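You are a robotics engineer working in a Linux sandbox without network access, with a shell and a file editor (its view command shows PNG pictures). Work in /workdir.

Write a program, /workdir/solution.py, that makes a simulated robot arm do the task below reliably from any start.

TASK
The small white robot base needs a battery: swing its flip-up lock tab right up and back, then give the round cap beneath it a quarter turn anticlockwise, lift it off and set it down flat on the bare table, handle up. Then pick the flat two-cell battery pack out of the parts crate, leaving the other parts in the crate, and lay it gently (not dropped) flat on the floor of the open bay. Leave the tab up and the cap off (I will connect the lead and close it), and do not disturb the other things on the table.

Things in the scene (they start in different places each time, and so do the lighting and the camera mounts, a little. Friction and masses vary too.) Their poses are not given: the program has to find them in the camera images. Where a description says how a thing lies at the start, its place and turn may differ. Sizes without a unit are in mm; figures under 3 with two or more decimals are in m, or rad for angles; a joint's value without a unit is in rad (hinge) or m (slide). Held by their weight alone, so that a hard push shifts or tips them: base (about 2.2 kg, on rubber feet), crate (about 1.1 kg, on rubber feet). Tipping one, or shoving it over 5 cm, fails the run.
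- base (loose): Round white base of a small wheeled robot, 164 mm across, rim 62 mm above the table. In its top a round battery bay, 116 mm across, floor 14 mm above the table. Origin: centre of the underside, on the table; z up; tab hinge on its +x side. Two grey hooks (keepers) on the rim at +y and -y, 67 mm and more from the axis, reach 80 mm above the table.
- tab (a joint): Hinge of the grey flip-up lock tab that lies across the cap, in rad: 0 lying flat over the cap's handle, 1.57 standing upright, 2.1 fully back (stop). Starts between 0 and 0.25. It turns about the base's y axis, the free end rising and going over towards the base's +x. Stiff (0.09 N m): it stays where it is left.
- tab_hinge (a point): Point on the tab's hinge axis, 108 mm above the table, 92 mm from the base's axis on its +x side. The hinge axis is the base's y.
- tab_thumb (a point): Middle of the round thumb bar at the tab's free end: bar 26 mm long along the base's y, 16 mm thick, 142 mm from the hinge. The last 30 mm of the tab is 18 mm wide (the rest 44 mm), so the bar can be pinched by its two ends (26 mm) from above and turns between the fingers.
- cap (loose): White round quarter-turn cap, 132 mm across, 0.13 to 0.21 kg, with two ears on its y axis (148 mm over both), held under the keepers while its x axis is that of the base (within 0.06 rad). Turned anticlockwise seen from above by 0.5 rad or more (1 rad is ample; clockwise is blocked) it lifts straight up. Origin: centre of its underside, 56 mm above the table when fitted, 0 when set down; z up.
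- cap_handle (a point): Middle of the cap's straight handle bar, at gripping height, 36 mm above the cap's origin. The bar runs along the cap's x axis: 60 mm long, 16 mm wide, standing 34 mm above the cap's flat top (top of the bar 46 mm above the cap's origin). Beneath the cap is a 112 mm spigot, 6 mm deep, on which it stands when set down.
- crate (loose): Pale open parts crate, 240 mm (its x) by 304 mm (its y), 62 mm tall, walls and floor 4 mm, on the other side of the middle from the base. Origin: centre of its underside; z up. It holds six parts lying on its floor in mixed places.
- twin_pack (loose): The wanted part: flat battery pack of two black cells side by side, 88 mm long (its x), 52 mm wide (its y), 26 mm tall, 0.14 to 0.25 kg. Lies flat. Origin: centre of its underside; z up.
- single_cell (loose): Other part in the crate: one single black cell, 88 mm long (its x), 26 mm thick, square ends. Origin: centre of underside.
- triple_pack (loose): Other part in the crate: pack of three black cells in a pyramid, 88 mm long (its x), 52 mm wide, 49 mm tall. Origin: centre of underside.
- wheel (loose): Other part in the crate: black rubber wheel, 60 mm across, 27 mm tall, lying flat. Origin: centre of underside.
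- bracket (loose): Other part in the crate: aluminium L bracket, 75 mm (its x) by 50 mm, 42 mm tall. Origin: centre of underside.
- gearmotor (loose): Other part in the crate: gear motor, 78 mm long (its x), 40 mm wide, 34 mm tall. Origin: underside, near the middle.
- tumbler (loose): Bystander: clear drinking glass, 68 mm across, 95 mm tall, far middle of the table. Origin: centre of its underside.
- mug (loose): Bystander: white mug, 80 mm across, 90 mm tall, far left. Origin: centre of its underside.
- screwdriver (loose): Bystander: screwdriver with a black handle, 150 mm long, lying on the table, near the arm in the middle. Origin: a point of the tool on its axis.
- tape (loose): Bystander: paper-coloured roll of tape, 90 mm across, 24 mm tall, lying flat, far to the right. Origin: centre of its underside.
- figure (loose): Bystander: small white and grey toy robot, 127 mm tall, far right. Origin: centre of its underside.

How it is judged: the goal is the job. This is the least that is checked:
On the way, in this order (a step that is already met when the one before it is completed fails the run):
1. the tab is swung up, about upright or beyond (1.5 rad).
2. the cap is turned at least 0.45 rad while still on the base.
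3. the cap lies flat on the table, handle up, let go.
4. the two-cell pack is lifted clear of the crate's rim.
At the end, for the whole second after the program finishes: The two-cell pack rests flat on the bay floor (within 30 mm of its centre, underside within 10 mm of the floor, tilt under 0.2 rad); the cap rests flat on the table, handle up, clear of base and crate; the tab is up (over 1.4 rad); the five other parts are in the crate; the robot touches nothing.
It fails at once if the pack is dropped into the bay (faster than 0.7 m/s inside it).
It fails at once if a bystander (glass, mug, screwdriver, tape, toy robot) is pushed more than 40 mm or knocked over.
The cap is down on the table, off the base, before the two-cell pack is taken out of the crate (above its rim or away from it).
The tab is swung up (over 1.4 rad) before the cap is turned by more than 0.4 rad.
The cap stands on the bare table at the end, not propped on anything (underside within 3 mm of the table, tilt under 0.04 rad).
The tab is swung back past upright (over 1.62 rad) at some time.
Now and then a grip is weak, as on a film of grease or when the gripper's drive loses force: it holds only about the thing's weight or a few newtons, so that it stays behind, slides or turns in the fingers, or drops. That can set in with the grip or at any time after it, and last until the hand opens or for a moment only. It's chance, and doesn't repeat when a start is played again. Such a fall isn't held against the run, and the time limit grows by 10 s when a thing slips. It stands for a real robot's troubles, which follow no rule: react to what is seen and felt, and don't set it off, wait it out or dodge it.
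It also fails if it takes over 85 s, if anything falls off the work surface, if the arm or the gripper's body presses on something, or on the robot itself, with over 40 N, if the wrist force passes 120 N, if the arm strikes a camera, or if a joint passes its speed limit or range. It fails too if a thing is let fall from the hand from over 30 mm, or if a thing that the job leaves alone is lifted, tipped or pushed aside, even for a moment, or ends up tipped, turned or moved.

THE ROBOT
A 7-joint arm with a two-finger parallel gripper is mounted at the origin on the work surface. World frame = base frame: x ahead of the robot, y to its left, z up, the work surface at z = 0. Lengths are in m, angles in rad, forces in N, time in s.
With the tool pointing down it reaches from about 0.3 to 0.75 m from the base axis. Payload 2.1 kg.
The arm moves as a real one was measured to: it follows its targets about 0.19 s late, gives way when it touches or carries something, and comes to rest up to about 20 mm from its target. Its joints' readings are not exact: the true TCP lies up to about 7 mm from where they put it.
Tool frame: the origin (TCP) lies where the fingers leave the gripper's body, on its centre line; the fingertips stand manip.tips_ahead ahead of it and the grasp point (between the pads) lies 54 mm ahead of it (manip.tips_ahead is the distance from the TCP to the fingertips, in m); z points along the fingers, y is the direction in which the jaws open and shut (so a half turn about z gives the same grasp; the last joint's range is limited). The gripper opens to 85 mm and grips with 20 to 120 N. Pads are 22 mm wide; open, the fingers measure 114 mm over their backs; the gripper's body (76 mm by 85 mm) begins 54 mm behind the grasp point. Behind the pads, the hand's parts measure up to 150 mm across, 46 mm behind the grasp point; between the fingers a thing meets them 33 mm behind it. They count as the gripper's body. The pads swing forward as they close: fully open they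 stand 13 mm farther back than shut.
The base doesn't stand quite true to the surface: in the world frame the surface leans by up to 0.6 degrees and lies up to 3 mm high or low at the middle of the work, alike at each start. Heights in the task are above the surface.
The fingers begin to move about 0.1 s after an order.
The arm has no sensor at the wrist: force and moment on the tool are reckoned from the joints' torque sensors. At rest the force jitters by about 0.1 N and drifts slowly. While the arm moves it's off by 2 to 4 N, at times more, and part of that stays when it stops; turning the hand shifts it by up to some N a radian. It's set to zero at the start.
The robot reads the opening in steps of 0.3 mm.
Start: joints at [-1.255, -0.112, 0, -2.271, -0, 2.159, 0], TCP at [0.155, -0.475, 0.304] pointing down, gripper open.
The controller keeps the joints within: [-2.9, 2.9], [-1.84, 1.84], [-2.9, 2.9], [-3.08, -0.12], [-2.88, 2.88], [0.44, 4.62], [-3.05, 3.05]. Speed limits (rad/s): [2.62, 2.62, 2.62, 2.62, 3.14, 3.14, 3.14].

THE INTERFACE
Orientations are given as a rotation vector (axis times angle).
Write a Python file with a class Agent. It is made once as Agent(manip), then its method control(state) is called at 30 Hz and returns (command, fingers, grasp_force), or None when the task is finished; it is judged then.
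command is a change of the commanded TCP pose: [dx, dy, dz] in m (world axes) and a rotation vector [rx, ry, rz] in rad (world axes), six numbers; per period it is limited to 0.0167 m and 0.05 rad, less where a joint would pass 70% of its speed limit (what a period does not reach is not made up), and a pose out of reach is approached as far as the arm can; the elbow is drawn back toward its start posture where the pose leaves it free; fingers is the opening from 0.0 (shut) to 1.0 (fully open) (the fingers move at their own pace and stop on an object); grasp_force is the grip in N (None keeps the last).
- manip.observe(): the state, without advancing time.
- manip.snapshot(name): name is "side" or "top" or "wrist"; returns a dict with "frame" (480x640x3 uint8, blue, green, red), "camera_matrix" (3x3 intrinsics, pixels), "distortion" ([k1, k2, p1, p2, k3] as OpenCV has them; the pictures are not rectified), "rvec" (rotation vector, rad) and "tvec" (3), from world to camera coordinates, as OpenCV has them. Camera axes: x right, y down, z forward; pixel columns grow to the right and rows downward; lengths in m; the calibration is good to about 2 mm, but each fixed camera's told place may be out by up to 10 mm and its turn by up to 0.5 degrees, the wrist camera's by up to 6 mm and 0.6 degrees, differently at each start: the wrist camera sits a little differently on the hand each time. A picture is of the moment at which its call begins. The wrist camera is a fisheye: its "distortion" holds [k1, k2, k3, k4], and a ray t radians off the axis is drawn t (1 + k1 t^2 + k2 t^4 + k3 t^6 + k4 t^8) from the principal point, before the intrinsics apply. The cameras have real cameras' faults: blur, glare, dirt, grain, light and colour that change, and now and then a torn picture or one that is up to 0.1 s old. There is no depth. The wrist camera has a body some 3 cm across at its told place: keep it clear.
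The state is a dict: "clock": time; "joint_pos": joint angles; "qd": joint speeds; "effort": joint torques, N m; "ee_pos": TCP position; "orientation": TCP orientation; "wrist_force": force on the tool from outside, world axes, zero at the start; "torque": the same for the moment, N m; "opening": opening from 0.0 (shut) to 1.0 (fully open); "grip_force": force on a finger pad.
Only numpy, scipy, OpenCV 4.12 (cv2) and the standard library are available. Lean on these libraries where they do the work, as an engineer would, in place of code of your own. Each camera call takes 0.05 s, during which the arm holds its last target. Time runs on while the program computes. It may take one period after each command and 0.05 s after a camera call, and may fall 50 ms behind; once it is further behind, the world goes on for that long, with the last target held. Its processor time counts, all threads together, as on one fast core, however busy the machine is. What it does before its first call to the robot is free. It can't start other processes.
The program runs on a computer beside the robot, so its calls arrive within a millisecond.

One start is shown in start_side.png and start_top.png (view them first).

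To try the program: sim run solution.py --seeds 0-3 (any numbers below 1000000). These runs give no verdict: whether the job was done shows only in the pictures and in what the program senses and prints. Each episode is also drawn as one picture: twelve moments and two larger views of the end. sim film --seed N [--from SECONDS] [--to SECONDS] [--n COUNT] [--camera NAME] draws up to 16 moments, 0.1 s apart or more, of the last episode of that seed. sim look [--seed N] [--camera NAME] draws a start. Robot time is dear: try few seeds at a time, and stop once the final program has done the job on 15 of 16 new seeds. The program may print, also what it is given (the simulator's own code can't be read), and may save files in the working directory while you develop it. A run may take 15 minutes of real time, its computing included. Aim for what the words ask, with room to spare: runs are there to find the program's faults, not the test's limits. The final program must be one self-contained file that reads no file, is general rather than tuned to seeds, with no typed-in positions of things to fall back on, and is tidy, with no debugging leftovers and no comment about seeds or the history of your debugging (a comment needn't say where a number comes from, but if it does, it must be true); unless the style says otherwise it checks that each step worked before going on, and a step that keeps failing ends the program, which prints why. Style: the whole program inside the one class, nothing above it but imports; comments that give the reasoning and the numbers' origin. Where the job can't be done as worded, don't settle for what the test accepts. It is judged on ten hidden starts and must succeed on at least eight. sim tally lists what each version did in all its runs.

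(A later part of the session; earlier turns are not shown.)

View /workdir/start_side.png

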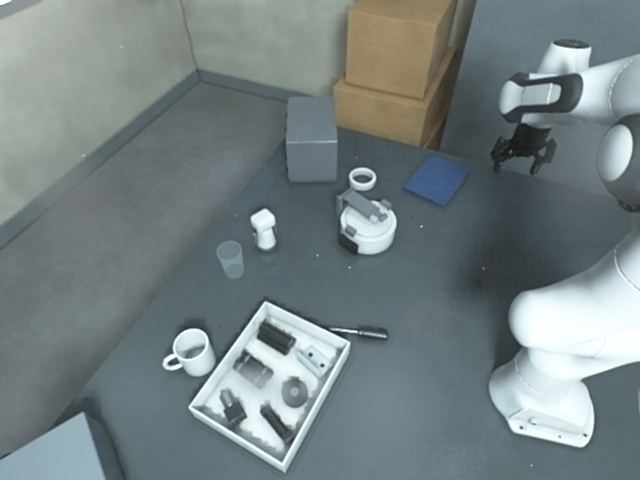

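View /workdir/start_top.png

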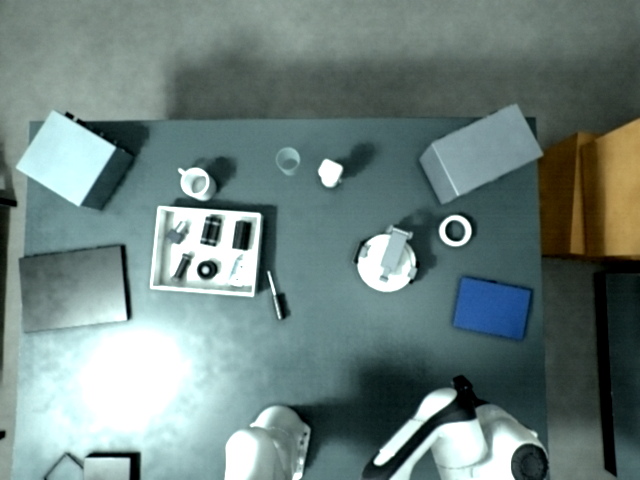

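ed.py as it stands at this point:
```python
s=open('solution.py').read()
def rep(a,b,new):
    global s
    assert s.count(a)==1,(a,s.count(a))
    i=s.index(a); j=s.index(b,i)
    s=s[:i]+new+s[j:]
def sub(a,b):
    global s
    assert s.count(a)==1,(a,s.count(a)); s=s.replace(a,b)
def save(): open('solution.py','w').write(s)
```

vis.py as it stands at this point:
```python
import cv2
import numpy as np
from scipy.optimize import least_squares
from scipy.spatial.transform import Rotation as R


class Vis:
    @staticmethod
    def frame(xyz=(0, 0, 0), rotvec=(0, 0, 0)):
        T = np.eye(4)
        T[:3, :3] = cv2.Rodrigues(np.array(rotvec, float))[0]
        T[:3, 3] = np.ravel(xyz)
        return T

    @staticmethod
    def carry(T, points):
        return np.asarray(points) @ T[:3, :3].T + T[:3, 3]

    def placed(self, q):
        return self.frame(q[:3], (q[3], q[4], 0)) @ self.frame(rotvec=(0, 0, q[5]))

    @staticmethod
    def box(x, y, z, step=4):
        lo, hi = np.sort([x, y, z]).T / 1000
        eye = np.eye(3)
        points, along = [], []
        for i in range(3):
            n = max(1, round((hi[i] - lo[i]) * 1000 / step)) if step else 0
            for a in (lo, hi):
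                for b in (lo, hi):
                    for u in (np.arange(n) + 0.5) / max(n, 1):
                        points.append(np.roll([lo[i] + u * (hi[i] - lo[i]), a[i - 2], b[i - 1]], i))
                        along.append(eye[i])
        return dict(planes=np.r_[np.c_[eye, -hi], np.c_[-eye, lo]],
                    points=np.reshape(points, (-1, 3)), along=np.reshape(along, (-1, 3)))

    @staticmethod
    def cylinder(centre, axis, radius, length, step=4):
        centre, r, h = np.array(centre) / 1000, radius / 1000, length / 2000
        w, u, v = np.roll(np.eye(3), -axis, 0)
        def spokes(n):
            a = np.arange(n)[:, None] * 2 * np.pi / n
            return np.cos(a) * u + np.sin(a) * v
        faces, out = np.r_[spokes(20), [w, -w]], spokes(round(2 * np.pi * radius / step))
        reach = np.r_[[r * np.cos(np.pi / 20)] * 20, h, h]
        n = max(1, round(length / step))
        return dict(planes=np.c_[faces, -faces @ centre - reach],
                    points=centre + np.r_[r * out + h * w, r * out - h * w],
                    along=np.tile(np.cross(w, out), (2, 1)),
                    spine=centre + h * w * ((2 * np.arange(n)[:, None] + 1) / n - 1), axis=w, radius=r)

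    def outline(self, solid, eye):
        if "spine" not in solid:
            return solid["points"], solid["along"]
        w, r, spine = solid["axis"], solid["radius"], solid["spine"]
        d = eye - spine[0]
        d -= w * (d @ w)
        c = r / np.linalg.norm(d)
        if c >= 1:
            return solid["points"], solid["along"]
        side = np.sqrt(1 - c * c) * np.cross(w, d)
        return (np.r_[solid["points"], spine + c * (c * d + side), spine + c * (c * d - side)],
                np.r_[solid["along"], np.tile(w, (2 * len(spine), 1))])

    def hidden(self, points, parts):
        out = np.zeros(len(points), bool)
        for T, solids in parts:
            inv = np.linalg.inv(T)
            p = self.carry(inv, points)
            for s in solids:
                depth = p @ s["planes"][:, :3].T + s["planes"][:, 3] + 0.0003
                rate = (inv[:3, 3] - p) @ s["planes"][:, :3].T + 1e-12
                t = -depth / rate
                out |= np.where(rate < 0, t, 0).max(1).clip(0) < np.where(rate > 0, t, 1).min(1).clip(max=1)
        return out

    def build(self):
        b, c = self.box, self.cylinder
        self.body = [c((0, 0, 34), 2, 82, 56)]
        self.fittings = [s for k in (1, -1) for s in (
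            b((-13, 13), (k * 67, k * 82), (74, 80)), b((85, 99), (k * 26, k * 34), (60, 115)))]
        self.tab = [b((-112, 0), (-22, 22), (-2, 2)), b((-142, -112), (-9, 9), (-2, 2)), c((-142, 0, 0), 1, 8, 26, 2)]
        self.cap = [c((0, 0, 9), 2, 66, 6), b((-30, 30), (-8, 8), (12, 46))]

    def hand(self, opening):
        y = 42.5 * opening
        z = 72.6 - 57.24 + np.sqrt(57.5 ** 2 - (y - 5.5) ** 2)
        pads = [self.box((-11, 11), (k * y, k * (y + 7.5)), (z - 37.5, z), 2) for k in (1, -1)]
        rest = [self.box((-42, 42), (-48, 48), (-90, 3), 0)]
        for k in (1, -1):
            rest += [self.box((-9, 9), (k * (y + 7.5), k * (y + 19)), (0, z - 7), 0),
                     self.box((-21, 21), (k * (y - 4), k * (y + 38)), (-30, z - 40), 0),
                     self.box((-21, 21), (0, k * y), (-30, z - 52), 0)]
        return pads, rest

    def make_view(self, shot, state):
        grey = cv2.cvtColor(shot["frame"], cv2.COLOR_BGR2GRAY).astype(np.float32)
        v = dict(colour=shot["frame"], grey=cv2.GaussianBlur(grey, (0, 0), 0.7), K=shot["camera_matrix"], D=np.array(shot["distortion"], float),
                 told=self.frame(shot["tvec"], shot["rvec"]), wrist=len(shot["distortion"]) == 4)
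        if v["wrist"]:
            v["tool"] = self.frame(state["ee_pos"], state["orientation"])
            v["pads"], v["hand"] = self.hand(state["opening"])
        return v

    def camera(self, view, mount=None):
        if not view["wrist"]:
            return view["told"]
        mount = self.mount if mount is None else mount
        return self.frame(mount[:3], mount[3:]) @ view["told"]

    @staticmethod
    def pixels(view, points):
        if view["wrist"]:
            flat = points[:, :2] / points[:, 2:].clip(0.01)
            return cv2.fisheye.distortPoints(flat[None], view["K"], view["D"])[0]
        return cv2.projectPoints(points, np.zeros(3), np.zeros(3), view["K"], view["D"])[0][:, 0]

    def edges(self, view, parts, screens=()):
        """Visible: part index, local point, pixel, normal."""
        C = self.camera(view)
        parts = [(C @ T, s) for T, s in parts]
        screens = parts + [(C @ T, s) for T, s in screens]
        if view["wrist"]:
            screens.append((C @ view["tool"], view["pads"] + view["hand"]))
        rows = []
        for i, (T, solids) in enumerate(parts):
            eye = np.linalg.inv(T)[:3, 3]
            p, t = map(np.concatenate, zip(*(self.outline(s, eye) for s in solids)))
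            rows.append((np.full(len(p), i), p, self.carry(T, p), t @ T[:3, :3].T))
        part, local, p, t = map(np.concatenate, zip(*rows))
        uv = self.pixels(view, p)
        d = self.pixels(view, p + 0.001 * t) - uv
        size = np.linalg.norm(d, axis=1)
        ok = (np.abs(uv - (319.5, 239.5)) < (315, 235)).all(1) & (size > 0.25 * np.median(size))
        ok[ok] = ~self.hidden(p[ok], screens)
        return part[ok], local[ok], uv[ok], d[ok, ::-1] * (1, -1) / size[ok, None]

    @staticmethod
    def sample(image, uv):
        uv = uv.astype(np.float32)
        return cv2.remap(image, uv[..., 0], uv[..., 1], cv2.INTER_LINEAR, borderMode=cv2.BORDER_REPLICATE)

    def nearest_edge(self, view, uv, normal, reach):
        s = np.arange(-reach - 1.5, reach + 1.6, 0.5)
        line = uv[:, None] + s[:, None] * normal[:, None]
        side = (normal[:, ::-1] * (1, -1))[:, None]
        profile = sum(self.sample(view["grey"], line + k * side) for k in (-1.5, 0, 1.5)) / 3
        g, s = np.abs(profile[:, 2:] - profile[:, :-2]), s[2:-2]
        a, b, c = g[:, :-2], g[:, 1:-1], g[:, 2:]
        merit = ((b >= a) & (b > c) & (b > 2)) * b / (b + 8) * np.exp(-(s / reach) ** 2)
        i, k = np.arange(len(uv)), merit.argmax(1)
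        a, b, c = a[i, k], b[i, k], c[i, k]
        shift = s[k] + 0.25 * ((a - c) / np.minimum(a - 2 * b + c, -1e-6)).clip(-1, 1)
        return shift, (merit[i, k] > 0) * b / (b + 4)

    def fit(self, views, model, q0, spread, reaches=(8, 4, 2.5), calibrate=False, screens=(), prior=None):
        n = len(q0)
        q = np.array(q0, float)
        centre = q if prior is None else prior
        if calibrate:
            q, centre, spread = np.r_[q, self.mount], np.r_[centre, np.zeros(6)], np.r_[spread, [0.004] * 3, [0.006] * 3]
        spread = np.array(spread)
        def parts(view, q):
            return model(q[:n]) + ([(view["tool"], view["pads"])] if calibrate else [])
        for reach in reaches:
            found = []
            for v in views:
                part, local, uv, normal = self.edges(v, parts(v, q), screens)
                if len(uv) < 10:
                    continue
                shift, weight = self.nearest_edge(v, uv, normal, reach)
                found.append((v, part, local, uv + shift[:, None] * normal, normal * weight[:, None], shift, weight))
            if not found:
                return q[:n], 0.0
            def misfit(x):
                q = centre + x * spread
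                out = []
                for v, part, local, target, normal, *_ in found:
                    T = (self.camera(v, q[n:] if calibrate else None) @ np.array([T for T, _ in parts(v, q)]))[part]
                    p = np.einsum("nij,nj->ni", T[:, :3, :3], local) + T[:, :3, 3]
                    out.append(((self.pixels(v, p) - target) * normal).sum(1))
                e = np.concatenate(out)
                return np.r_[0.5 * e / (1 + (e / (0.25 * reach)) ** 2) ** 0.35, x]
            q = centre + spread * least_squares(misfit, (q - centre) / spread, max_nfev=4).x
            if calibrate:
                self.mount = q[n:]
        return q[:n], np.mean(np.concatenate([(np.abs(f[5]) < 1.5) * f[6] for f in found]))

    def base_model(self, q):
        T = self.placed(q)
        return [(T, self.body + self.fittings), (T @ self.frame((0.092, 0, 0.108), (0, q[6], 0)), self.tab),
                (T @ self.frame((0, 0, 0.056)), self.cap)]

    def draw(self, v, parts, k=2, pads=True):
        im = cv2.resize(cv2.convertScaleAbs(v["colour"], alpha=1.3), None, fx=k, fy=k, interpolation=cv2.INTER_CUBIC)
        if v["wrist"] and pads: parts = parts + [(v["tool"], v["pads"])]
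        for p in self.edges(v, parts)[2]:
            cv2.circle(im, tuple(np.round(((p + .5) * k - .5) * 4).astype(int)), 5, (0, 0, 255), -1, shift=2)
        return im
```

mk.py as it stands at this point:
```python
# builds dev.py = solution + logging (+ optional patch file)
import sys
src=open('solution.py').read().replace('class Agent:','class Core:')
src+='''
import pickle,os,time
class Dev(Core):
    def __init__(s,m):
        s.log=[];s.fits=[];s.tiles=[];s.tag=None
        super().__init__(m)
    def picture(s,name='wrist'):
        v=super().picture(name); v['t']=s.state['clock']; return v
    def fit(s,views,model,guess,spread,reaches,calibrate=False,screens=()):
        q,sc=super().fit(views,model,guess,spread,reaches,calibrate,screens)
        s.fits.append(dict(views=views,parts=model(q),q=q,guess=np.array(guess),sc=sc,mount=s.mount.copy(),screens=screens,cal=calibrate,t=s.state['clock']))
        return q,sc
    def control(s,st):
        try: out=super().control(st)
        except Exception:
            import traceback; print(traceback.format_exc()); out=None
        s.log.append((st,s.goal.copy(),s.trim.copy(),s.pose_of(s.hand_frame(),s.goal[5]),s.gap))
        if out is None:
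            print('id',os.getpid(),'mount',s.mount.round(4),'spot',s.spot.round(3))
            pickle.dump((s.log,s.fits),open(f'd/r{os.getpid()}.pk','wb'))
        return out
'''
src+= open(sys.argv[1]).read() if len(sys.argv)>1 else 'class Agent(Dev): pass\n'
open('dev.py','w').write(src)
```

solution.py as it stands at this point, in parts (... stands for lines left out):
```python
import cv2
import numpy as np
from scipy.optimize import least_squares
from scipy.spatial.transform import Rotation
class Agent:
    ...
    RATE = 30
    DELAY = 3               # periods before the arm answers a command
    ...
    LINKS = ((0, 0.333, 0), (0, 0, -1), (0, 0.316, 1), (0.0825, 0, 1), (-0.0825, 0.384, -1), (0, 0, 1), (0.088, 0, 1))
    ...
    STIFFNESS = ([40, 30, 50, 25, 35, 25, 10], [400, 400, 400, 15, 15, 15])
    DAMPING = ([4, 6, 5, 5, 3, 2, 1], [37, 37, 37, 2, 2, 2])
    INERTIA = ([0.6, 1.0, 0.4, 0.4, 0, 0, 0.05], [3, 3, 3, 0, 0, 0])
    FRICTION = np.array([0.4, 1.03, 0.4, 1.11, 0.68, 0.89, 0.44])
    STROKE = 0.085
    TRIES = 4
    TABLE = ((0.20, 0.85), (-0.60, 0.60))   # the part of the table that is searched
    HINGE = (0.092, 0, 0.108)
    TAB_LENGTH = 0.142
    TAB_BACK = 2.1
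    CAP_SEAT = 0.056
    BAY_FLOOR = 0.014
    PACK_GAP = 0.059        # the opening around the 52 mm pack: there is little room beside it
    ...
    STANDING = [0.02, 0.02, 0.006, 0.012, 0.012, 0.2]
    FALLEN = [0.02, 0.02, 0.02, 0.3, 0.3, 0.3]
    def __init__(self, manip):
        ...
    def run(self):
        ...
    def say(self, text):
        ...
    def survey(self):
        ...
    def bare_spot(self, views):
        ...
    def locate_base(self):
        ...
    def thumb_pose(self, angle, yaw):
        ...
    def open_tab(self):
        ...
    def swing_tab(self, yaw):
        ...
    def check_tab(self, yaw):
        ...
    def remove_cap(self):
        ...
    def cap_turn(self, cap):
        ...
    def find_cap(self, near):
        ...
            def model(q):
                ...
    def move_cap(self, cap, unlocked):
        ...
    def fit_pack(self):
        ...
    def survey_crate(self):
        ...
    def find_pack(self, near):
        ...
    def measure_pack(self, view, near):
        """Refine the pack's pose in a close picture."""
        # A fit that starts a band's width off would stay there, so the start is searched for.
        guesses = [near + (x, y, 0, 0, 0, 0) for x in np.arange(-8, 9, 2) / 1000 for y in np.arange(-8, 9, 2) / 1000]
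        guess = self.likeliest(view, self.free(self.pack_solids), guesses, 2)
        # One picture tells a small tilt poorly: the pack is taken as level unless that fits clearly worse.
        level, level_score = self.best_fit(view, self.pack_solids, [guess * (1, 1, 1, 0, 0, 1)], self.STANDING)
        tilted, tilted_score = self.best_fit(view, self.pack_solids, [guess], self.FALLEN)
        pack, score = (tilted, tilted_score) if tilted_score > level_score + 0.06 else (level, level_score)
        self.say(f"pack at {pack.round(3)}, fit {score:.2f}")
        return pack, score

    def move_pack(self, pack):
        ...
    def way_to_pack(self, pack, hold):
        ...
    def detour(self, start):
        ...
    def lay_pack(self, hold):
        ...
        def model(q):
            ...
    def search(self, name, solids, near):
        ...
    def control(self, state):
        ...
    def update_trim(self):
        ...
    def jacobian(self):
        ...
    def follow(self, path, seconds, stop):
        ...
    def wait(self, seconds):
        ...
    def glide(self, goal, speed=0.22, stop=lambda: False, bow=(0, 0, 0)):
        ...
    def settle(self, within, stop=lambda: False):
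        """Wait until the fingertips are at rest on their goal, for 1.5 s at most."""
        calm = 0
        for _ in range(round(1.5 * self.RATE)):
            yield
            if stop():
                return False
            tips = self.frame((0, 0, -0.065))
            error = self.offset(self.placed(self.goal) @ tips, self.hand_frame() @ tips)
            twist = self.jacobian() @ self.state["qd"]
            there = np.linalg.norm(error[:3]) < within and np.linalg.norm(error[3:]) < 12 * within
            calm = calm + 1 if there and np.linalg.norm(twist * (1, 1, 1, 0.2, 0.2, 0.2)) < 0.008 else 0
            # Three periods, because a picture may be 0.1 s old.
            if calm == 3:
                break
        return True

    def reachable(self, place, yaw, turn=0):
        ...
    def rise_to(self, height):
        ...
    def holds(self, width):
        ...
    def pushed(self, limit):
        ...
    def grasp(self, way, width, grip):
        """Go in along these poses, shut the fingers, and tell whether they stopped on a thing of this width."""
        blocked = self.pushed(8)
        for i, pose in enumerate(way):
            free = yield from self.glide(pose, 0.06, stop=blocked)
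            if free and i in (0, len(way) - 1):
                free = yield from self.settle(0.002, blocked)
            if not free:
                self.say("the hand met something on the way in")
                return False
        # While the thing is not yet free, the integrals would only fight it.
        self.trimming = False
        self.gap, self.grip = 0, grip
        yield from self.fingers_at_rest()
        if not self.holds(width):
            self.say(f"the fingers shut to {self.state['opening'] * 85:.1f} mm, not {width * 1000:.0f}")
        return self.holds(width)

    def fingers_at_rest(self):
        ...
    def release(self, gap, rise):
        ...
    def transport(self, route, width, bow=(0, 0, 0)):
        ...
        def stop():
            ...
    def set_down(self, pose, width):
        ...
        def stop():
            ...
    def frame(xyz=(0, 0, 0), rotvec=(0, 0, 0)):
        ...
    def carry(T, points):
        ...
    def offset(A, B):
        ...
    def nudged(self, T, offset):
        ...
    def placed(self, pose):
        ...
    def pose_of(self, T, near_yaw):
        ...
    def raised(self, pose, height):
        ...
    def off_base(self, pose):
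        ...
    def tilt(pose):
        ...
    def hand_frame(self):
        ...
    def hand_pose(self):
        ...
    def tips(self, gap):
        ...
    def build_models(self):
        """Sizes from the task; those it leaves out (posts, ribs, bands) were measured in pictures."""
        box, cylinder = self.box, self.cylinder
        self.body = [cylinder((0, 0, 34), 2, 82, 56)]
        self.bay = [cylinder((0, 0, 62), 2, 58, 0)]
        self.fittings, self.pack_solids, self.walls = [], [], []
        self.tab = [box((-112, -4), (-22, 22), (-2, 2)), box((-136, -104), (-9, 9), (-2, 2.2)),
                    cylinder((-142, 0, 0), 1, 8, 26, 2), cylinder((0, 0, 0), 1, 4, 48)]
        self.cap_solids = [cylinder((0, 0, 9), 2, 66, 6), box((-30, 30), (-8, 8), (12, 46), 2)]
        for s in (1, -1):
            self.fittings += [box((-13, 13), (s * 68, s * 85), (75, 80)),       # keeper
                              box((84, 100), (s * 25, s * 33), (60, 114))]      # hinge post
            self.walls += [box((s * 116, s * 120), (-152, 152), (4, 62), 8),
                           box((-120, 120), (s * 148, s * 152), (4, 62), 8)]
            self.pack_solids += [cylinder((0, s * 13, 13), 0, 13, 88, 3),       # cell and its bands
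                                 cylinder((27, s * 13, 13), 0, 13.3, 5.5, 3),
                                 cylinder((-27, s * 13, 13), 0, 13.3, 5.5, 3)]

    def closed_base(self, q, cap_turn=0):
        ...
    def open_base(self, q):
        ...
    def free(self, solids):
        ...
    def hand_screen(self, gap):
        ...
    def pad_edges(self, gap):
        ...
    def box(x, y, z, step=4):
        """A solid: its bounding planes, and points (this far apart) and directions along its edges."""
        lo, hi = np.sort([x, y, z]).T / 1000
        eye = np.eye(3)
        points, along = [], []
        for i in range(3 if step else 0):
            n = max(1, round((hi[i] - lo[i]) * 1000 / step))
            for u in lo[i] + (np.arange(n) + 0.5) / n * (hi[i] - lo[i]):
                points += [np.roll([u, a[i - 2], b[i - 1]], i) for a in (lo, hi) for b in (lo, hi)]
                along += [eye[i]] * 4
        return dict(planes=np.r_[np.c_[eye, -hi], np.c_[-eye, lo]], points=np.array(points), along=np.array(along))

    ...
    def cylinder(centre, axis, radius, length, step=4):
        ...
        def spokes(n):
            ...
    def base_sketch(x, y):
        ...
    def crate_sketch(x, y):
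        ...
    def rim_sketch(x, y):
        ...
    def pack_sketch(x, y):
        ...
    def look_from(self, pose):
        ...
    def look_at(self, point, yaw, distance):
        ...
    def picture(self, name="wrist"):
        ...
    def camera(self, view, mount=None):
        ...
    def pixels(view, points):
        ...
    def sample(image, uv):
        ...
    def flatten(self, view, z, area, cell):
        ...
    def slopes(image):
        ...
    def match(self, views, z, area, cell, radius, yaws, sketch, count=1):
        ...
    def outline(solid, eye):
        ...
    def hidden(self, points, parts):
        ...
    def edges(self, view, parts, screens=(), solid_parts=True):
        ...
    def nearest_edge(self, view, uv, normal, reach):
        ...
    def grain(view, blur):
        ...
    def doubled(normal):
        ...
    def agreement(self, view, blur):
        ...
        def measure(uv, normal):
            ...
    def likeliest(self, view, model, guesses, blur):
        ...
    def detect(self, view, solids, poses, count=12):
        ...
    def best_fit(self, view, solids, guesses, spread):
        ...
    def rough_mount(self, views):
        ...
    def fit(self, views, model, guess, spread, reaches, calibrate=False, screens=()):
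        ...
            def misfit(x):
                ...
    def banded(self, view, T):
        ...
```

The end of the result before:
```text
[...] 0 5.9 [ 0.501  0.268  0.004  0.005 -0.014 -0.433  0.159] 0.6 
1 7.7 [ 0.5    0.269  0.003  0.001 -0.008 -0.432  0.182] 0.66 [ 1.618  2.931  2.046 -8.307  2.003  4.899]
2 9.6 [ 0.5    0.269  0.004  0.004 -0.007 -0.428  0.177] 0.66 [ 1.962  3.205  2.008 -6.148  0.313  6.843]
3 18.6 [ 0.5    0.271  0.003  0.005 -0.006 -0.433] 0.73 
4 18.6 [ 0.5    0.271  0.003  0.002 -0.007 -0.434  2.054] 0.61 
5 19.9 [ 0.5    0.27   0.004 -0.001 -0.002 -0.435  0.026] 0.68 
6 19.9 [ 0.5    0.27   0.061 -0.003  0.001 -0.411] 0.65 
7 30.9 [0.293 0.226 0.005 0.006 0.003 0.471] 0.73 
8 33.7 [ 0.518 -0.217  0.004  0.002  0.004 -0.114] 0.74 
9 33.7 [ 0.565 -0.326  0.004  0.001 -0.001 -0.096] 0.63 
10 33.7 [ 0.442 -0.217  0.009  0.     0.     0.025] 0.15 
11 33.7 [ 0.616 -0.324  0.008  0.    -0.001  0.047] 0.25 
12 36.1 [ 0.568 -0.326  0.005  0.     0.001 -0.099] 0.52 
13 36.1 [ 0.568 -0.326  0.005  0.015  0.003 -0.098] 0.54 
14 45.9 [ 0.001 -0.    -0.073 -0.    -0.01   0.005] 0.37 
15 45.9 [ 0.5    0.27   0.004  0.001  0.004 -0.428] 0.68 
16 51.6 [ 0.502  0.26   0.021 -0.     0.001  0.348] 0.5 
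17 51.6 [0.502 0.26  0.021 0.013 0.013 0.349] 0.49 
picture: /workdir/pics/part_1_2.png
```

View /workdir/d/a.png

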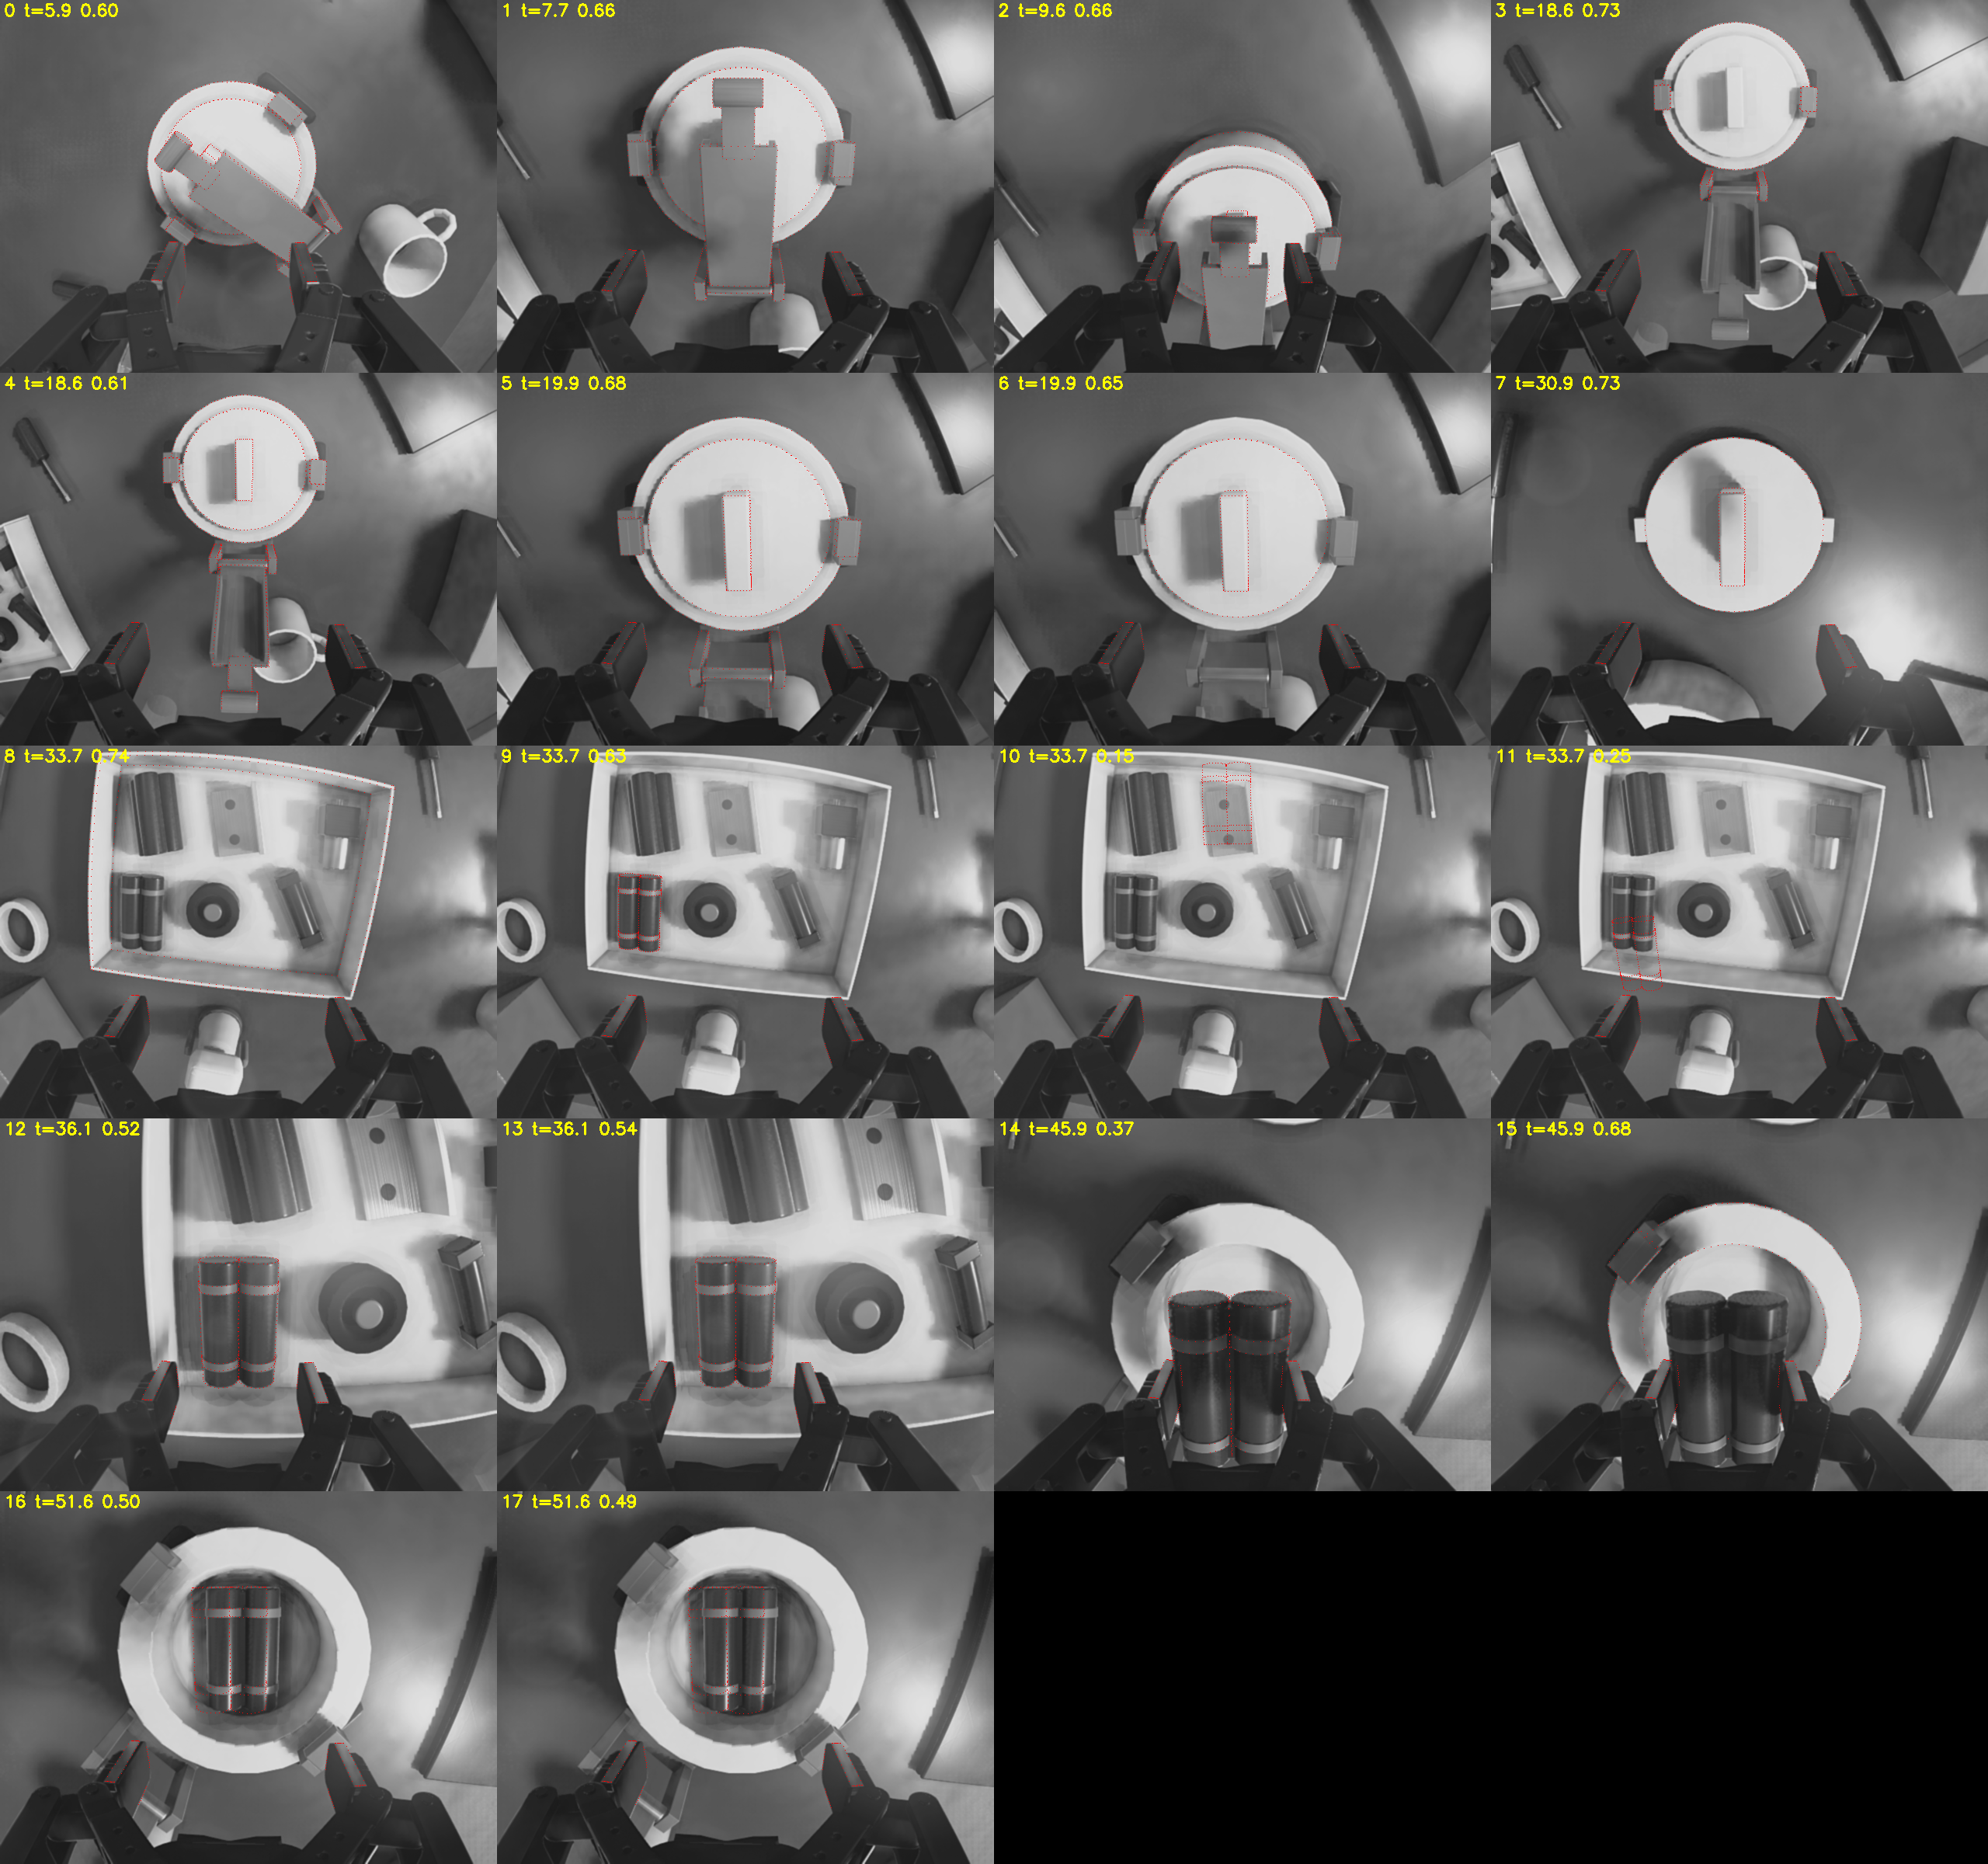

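```bash
cd /workdir; python3 - <<'E' && python3 mk.py && sim run dev.py --seeds 4-7 | tee out
from ed import *
rep("        # A fit that starts a band's","        # One picture tells",'''        # Edges alone can lock onto the cells' highlights, so the start comes from dark and light.
        area = [(c - 0.014, c + 0.014) for c in near[:2]]
        turns = near[5] + np.arange(-0.12, 0.13, 0.04)
        _, x, y, yaw = self.match([view], near[2] + 0.022, area, 0.0015, 0.055, turns, self.pack_sketch)[0]
        guess = np.r_[x, y, near[2:5], yaw]
''')
sub('''        tilted, tilted_score = self.best_fit(view, self.pack_solids, [guess], self.FALLEN)''','''        tilted, tilted_score = self.best_fit(view, self.pack_solids, [guess, near], self.FALLEN)''')
sub("        self.fittings, self.pack_solids, self.walls = [], [], []\n","""        self.fittings, self.walls = [], []
        # The groove between the cells shows no reliable edge: a filler without edges hides it.
        self.pack_solids = [box((-43, 43), (-4, 4), (2, 22), 0)]
""")
sub("points=np.array(points), along=np.array(along))","\n                    points=np.reshape(points, (-1, 3)), along=np.reshape(along, (-1, 3)))")
s_=None
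sub("np.c_[-eye, lo]], \n","np.c_[-eye, lo]],\n")
sub("there = np.linalg.norm(error[:3]) < within and","# Height matters less than sideways error everywhere in this job.\n            there = np.linalg.norm(error[:3] * (1, 1, 0.5)) < within and")
sub('''        for i, pose in enumerate(way):
            free = yield from self.glide(pose, 0.06, stop=blocked)
            if free and i in (0, len(way) - 1):
                free = yield from self.settle(0.002, blocked)
            if not free:
''','''        for pose in way:
            if not ((yield from self.glide(pose, 0.06, stop=blocked)) and (yield from self.settle(0.002, blocked))):
''')
save()
E
```

```text
seed 4: ran (51.58 s, 1.59 s of it while the program computed)
  peaks (forces smoothed over 0.04 s; joint_speed as a share of its limit): {'wrist_N': 11.01, 'joint_speed': 0.43}
  printed:
      8.9 s  base at [ 0.524  0.34   0.004  0.002 -0.005 -0.438  0.156], fit 0.67
     18.4 s  tab at 2.02 rad, fit 0.67
     19.7 s  cap on the base, turned 0.04 rad, fit 0.68
     24.1 s  turned the cap by 1.57 rad
     27.9 s  set down [-0.3 -0.3 -3.4] mm from the plan
     29.8 s  cap at [ 0.311  0.275  0.004  0.002 -0.028  0.443], fit 0.74
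     33.0 s  crate at [ 0.496 -0.172  0.003  0.     0.003 -0.087], fit 0.79; pack at [ 0.545 -0.268  0.002  0.002 -0.002  0.156], fit 0.79
     34.9 s  pack at [ 0.548 -0.266  0.003 -0.    -0.002  0.153], fit 0.66
     34.9 s  sliding the pack 6 mm away from the wall
     44.7 s  pack in the hand at [-0.002 -0.001 -0.072  0.    -0.02   0.005], fit 0.70; bay fit 0.68
     48.2 s  set down [-0.7 -1.1  1.4] mm from the plan
     50.2 s  pack at [ 0.525  0.34   0.017  0.075 -0.038  0.346], fit 0.68
     50.2 s  done: tab up, cap on the table, pack in the bay
    id 11956 mount [ 0.0014 -0.0035  0.0039 -0.0088 -0.0024 -0.001 ] spot [0.31  0.274]
seed 5: ran (44.9 s, 1.82 s of it while the program computed)
  peaks (forces smoothed over 0.04 s; joint_speed as a share of its limit): {'wrist_N': 9.94, 'joint_speed': 0.5}
  printed:
      5.6 s  base at [ 0.515 -0.292  0.001 -0.002 -0.003 -0.238  0.274], fit 0.70
     15.1 s  tab at 2.04 rad, fit 0.64
     16.5 s  cap on the base, turned 0.05 rad, fit 0.69
     21.7 s  turned the cap by 1.57 rad
     25.4 s  set down [ 0.5 -2.1 -0.3] mm from the plan
     27.5 s  cap at [ 0.316 -0.215  0.003 -0.012  0.023  0.68 ], fit 0.71
     30.8 s  crate at [ 0.573  0.233  0.004 -0.006 -0.013 -0.121], fit 0.61; pack at [ 0.518  0.235  0.005  0.     0.    -0.119], fit 0.79
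     32.4 s  pack at [ 0.519  0.235  0.006 -0.001 -0.004 -0.119], fit 0.74
     38.7 s  pack in the hand at [-0.001 -0.    -0.073 -0.    -0.02   0.005], fit 0.71; bay fit 0.67
     41.6 s  set down [0.6 0.7 1.1] mm from the plan
     43.5 s  pack at [ 0.517 -0.291  0.016  0.     0.     0.546], fit 0.66
     43.5 s  done: tab up, cap on the table, pack in the bay
    id 11959 mount [ 0.0031 -0.0054  0.0011 -0.0052 -0.0029  0.0084] spot [ 0.316 -0.212]
seed 6: ran (52.28 s, 1.57 s of it while the program computed)
  peaks (forces smoothed over 0.04 s; joint_speed as a share of its limit): {'wrist_N': 11.12, 'joint_speed': 0.47}
  printed:
      8.8 s  base at [ 0.529  0.331  0.004  0.001  0.001 -0.153  0.05 ], fit 0.68
     18.6 s  tab at 2.03 rad, fit 0.60
     19.9 s  cap on the base, turned 0.06 rad, fit 0.64
     24.6 s  turned the cap by 1.57 rad
     28.5 s  set down [ 1.4  1.5 -2.8] mm from the plan
     30.5 s  cap at [ 0.336  0.271  0.005  0.007 -0.024  0.756], fit 0.74
     33.8 s  crate at [ 0.556 -0.163  0.004 -0.003  0.002 -0.06 ], fit 0.78; pack at [ 0.618 -0.073  0.006 -0.     0.    -0.239], fit 0.58
     35.9 s  pack at [ 0.618 -0.07   0.006 -0.001 -0.003 -0.227], fit 0.70
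     35.9 s  sliding the pack 13 mm away from the wall
     45.5 s  pack in the hand at [ 0.     0.    -0.074 -0.    -0.025  0.002], fit 0.61; bay fit 0.73
     48.9 s  set down [-1.5 -1.4  1.4] mm from the plan
     50.9 s  pack at [ 0.529  0.33   0.019 -0.003 -0.003 -0.948], fit 0.62
     50.9 s  done: tab up, cap on the table, pack in the bay
    id 11957 mount [ 0.003   0.     -0.0038 -0.0106 -0.0022 -0.0023] spot [0.334 0.268]
seed 7: ran (47.32 s, 1.67 s of it while the program computed)
  peaks (forces smoothed over 0.04 s; joint_speed as a share of its limit): {'wrist_N': 9.99, 'joint_speed': 0.51}
  printed:
      5.6 s  base at [ 0.517 -0.27   0.     0.    -0.    -0.3    0.139], fit 0.70
     15.2 s  tab at 2.06 rad, fit 0.65
     16.5 s  cap on the base, turned 0.02 rad, fit 0.69
     21.7 s  turned the cap by 1.57 rad
     25.4 s  set down [-0.4 -1.  -0.1] mm from the plan
     27.4 s  cap at [ 0.322 -0.214  0.002 -0.021  0.011  0.579], fit 0.71
     30.7 s  crate at [ 0.544  0.237  0.005  0.002 -0.003  0.046], fit 0.75; pack at [ 0.493  0.139  0.005  0.002 -0.     0.208], fit 0.81
     32.4 s  pack at [ 0.495  0.141  0.005  0.001 -0.006  0.209], fit 0.71
     32.4 s  sliding the pack 10 mm away from the wall
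     40.7 s  pack in the hand at [-0.001 -0.    -0.074  0.    -0.021  0.005], fit 0.68; bay fit 0.62
     44.1 s  set down [-0.7  1.   0.8] mm from the plan
     46.0 s  pack at [ 0.516 -0.267  0.015 -0.    -0.001  0.49 ], fit 0.62
     46.0 s  done: tab up, cap on the table, pack in the bay
    id 11960 mount [-0.0002 -0.0007 -0.0017 -0.0099 -0.0023  0.0022] spot [ 0.322 -0.212]
seed 4 drawn, picture: /workdir/pics/film_49_4.png
seed 5 drawn, picture: /workdir/pics/film_49_5.png
seed 6 drawn, picture: /workdir/pics/film_49_6.png
seed 7 drawn, picture: /workdir/pics/film_49_7.png
4 run
```

```bash
cd /workdir; python3 - <<'E'
s=open('mk.py').read()
s=s.replace("        super().__init__(m)\n","        super().__init__(m); s.top0=None\n").replace("v['t']=s.state['clock']; return v","v['t']=s.state['clock']\n        if name=='top' and s.top0 is None: s.top0=v\n        return v")
s=s.replace("            pickle.dump((s.log","            if s.top0 is not None: pickle.dump((s.top0['grey'],s.picture('top')['grey']),open(f'd/t{os.getpid()}.pk','wb'))\n            pickle.dump((s.log")
open('mk.py','w').write(s)
E
cat > diff.py <<'E'
import sys,re,pickle,cv2,numpy as np
ims=[]
for seed,id in re.findall(r'seed (\d+): .*?id (\d+)',open(sys.argv[1]).read(),re.S):
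    try: a,b=[cv2.resize(x[100:380,110:510],None,fx=1.6,fy=1.6,interpolation=cv2.INTER_CUBIC) for x in pickle.load(open(f'd/t{id}.pk','rb'))]
    except OSError: continue
    b=b*np.median(a)/np.median(b)
    im=np.dstack([b,b,a]).clip(0,255).astype(np.uint8); cv2.putText(im,seed,(5,25),0,.9,(0,255,255),2); ims.append(im)
ims+=[ims[0]*0]*(-len(ims)%3)
cv2.imwrite('d/b.png',np.vstack([np.hstack(ims[i:i+3]) for i in range(0,len(ims),3)]))
E
cat > p_fault.py <<'E'
class Agent(Dev):
    # development only: lets go once per thing, at a chosen place
    def __init__(s,m):
        super().__init__(m); s.left=0; s.done=set(); s.plan=None
    def control(s,st):
        w=st['opening']*.085
        if s.left>0:
            s.left-=1; st=dict(st); st['opening']=s.fake if s.left>3 else 0.0
        out=super().control(st)
        if out is None: return out
        if s.plan is None: s.plan=min(PLANS,key=lambda p:abs(p[0]-s.base[1])+abs(p[1]-s.base[0]))[2]
        if s.gap==0 and st['grip_force']>10 and s.left==0:
            k='tab' if abs(w-.025)<.002 and s.grip<30 else 'cap' if abs(w-.015)<.002 else 'pack' if abs(w-.05)<.002 else None
            h=s.hand_pose(); d=s.off_base(h)
            if k and not hasattr(s,'h'+k): setattr(s,'h'+k,h)
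            if k in s.plan and k not in s.done and s.plan[k](d,h-getattr(s,'h'+k),h):
                s.done.add(k); s.left=13; s.fake=st['opening']; s.say(f'FAULT {k} d={d:.3f} {h.round(3)}')
        if s.left>0 or (s.done and s.gap==0 and False): out=(out[0],s.fake+.12,out[2])
        return out
PLANS=[(.34,.524,dict(cap=lambda d,m,h:d>.02,pack=lambda d,m,h:m[2]>.05)),
       (-.292,.515,dict(cap=lambda d,m,h:d>.06,pack=lambda d,m,h:np.hypot(*m[:2])>.02)),
       (.331,.545,dict(tab=lambda d,m,h:m[2]>.08,pack=lambda d,m,h:d<.07)),
       (-.26,.517,dict(cap=lambda d,m,h:m[2]>.012,pack=lambda d,m,h:d<.30))]
E
python3 mk.py p_fault.py && sim run dev.py --seeds 4-7 | tee out; python3 diff.py out
```

```text
seed 4: ran (69.35 s, 5.23 s of it while the program computed)
  peaks (forces smoothed over 0.04 s; joint_speed as a share of its limit): {'wrist_N': 9.94, 'joint_speed': 0.43}
  printed:
      9.1 s  base at [ 0.524  0.34   0.004  0.002 -0.004 -0.439  0.158], fit 0.67
     18.6 s  tab at 2.01 rad, fit 0.67
     19.9 s  cap on the base, turned 0.04 rad, fit 0.67
     24.3 s  turned the cap by 1.57 rad
     25.3 s  FAULT cap d=0.022 [ 5.040e-01  3.350e-01  1.970e-01  2.000e-03 -1.000e-03  1.096e+00]
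     25.6 s  the load slipped
     28.0 s  searching for the cap
     35.1 s  cap at [ 0.369  0.308  0.006 -0.013  0.014  1.069], fit 0.73
     40.3 s  set down [-1.9 -0.5  5.8] mm from the plan
     42.2 s  cap at [ 0.311  0.275  0.004  0.001 -0.029  0.343], fit 0.75
     45.4 s  crate at [ 0.496 -0.172  0.003  0.     0.004 -0.087], fit 0.79; pack at [ 0.545 -0.268  0.003  0.002 -0.002  0.155], fit 0.79
     47.3 s  pack at [ 0.548 -0.266  0.004 -0.    -0.001  0.152], fit 0.65
     47.3 s  sliding the pack 6 mm away from the wall
     52.1 s  FAULT pack d=0.602 [ 0.552 -0.261  0.133 -0.    -0.011  0.157]
     52.4 s  the load slipped
     55.0 s  pack at [ 0.56  -0.256  0.004 -0.    -0.005  0.072], fit 0.73
     56.0 s  pack at [ 0.561 -0.256  0.005  0.    -0.002  0.07 ], fit 0.64
     62.8 s  pack in the hand at [ 0.005 -0.    -0.074  0.    -0.21   0.003], fit 0.57; bay fit 0.67
     65.6 s  set down [-2.2 -1.4 10.5] mm from the plan
     67.9 s  pack at [0.519 0.339 0.02  0.045 0.031 0.348], fit 0.70
     67.9 s  done: tab up, cap on the table, pack in the bay
    id 22863 mount [ 0.0013 -0.0035  0.0039 -0.0089 -0.0022 -0.0015] spot [0.31  0.274]
seed 5: ran (71.98 s, 23.96 s of it while the program computed)
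  peaks (forces smoothed over 0.04 s; joint_speed as a share of its limit): {'wrist_N': 6.09, 'joint_speed': 0.5}
  printed:
      5.7 s  base at [ 0.516 -0.292  0.001 -0.003 -0.003 -0.238  0.275], fit 0.71
     15.2 s  tab at 2.05 rad, fit 0.63
     16.5 s  cap on the base, turned 0.05 rad, fit 0.70
     21.7 s  turned the cap by 1.57 rad
     22.9 s  FAULT cap d=0.066 [ 0.455 -0.268  0.2   -0.002  0.006  1.171]
     23.2 s  the load slipped
     25.4 s  searching for the cap
     35.4 s  cap at [ 3.370e-01 -2.300e-01  1.000e-03 -1.500e-02  1.000e-03 -1.322e+00], fit 0.62
     39.0 s  crate at [ 0.573  0.234  0.004 -0.006 -0.013 -0.121], fit 0.61; pack at [ 0.517  0.235  0.004  0.     0.    -0.12 ], fit 0.79
     40.4 s  pack at [ 0.519  0.235  0.006 -0.019 -0.011 -0.12 ], fit 0.72
     44.0 s  FAULT pack d=0.505 [ 0.517  0.213  0.178 -0.018 -0.011 -0.087]
     44.3 s  the load slipped
     46.8 s  pack at [ 0.515  0.133  0.004  0.001 -0.003  0.082], fit 0.00
     46.8 s  searching for the pack
     70.5 s  stopped: cannot find the pack
    id 22861 mount [ 0.0031 -0.0054  0.0011 -0.005  -0.003   0.0085] spot [ 0.316 -0.212]
seed 6: ran (74.74 s, 6.96 s of it while the program computed)
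  peaks (forces smoothed over 0.04 s; joint_speed as a share of its limit): {'wrist_N': 7.92, 'joint_speed': 0.45}
  printed:
      9.1 s  base at [ 0.529  0.331  0.004  0.001  0.    -0.153  0.052], fit 0.68
     18.8 s  tab at 2.06 rad, fit 0.60
     20.2 s  cap on the base, turned 0.06 rad, fit 0.64
     24.8 s  turned the cap by 1.57 rad
     25.8 s  FAULT cap d=0.024 [ 0.507  0.324  0.197  0.002 -0.003  1.405]
     26.1 s  the load slipped
     28.5 s  searching for the cap
     37.1 s  cap at [ 0.372  0.274  0.006 -0.004 -0.015  1.108], fit 0.74
     43.1 s  set down [ 0.  -1.1  1. ] mm from the plan
     45.1 s  cap at [ 0.335  0.268  0.005 -0.003 -0.029  0.4  ], fit 0.74
     48.3 s  crate at [ 0.556 -0.162  0.004 -0.001  0.002 -0.06 ], fit 0.78; pack at [ 0.617 -0.074  0.007 -0.     0.    -0.242], fit 0.52
     50.1 s  pack at [ 0.618 -0.07   0.006 -0.    -0.004 -0.229], fit 0.70
     50.1 s  sliding the pack 13 mm away from the wall
     56.5 s  FAULT pack d=0.423 [ 0.618 -0.083  0.136 -0.003 -0.006 -0.227]
     56.9 s  the load slipped
     59.5 s  pack at [ 0.617 -0.088  0.006  0.     0.001 -0.258], fit 0.68
     60.8 s  pack at [ 0.618 -0.089  0.005 -0.001 -0.003 -0.261], fit 0.63
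     67.6 s  pack in the hand at [-0.003 -0.    -0.075 -0.     0.111  0.001], fit 0.44; bay fit 0.74
     70.9 s  set down [-1.1 -1.5  2.4] mm from the plan
     73.2 s  pack at [ 0.531  0.327  0.018 -0.004 -0.003 -0.936], fit 0.71
     73.2 s  done: tab up, cap on the table, pack in the bay
    id 22864 mount [ 0.003   0.0001 -0.0038 -0.0102 -0.0022 -0.0025] spot [0.334 0.268]
seed 7: ran (79.16 s, 22.19 s of it while the program computed)
  peaks (forces smoothed over 0.04 s; joint_speed as a share of its limit): {'wrist_N': 10.43, 'joint_speed': 0.51}
  printed:
      5.5 s  base at [ 0.517 -0.27   0.     0.    -0.    -0.3    0.139], fit 0.70
     15.1 s  tab at 2.06 rad, fit 0.65
     16.4 s  cap on the base, turned 0.02 rad, fit 0.70
     21.6 s  turned the cap by 1.57 rad
     21.9 s  FAULT cap d=0.001 [ 0.517 -0.27   0.166  0.008  0.006  1.298]
     22.3 s  the load slipped
     25.9 s  cap on the base, turned 1.63 rad, fit 0.44
     34.0 s  set down [ 1.4  0.4 -2.3] mm from the plan
     36.1 s  cap at [ 3.260e-01 -2.140e-01  1.000e-03 -1.500e-02 -1.000e-02 -1.082e+00], fit 0.73
     39.5 s  crate at [ 0.544  0.237  0.005  0.004 -0.003  0.047], fit 0.75; pack at [ 0.493  0.14   0.005  0.002 -0.     0.208], fit 0.81
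     41.1 s  pack at [ 0.495  0.141  0.005  0.    -0.005  0.208], fit 0.71
     41.1 s  sliding the pack 10 mm away from the wall
     47.1 s  FAULT pack d=0.292 [ 0.499  0.021  0.18   0.004 -0.003  0.299]
     47.5 s  the load slipped
     50.4 s  pack at [ 0.514 -0.088  0.002 -0.    -0.001  0.253], fit 0.37
     50.4 s  searching for the pack
     77.7 s  stopped: cannot find the pack
    id 22865 mount [-0.0002 -0.0007 -0.0016 -0.01   -0.0025  0.0024] spot [ 0.322 -0.212]
seed 4 drawn, picture: /workdir/pics/film_53_4.png
seed 5 drawn, picture: /workdir/pics/film_53_5.png
seed 6 drawn, picture: /workdir/pics/film_53_6.png
seed 7 drawn, picture: /workdir/pics/film_53_7.png
4 run
```

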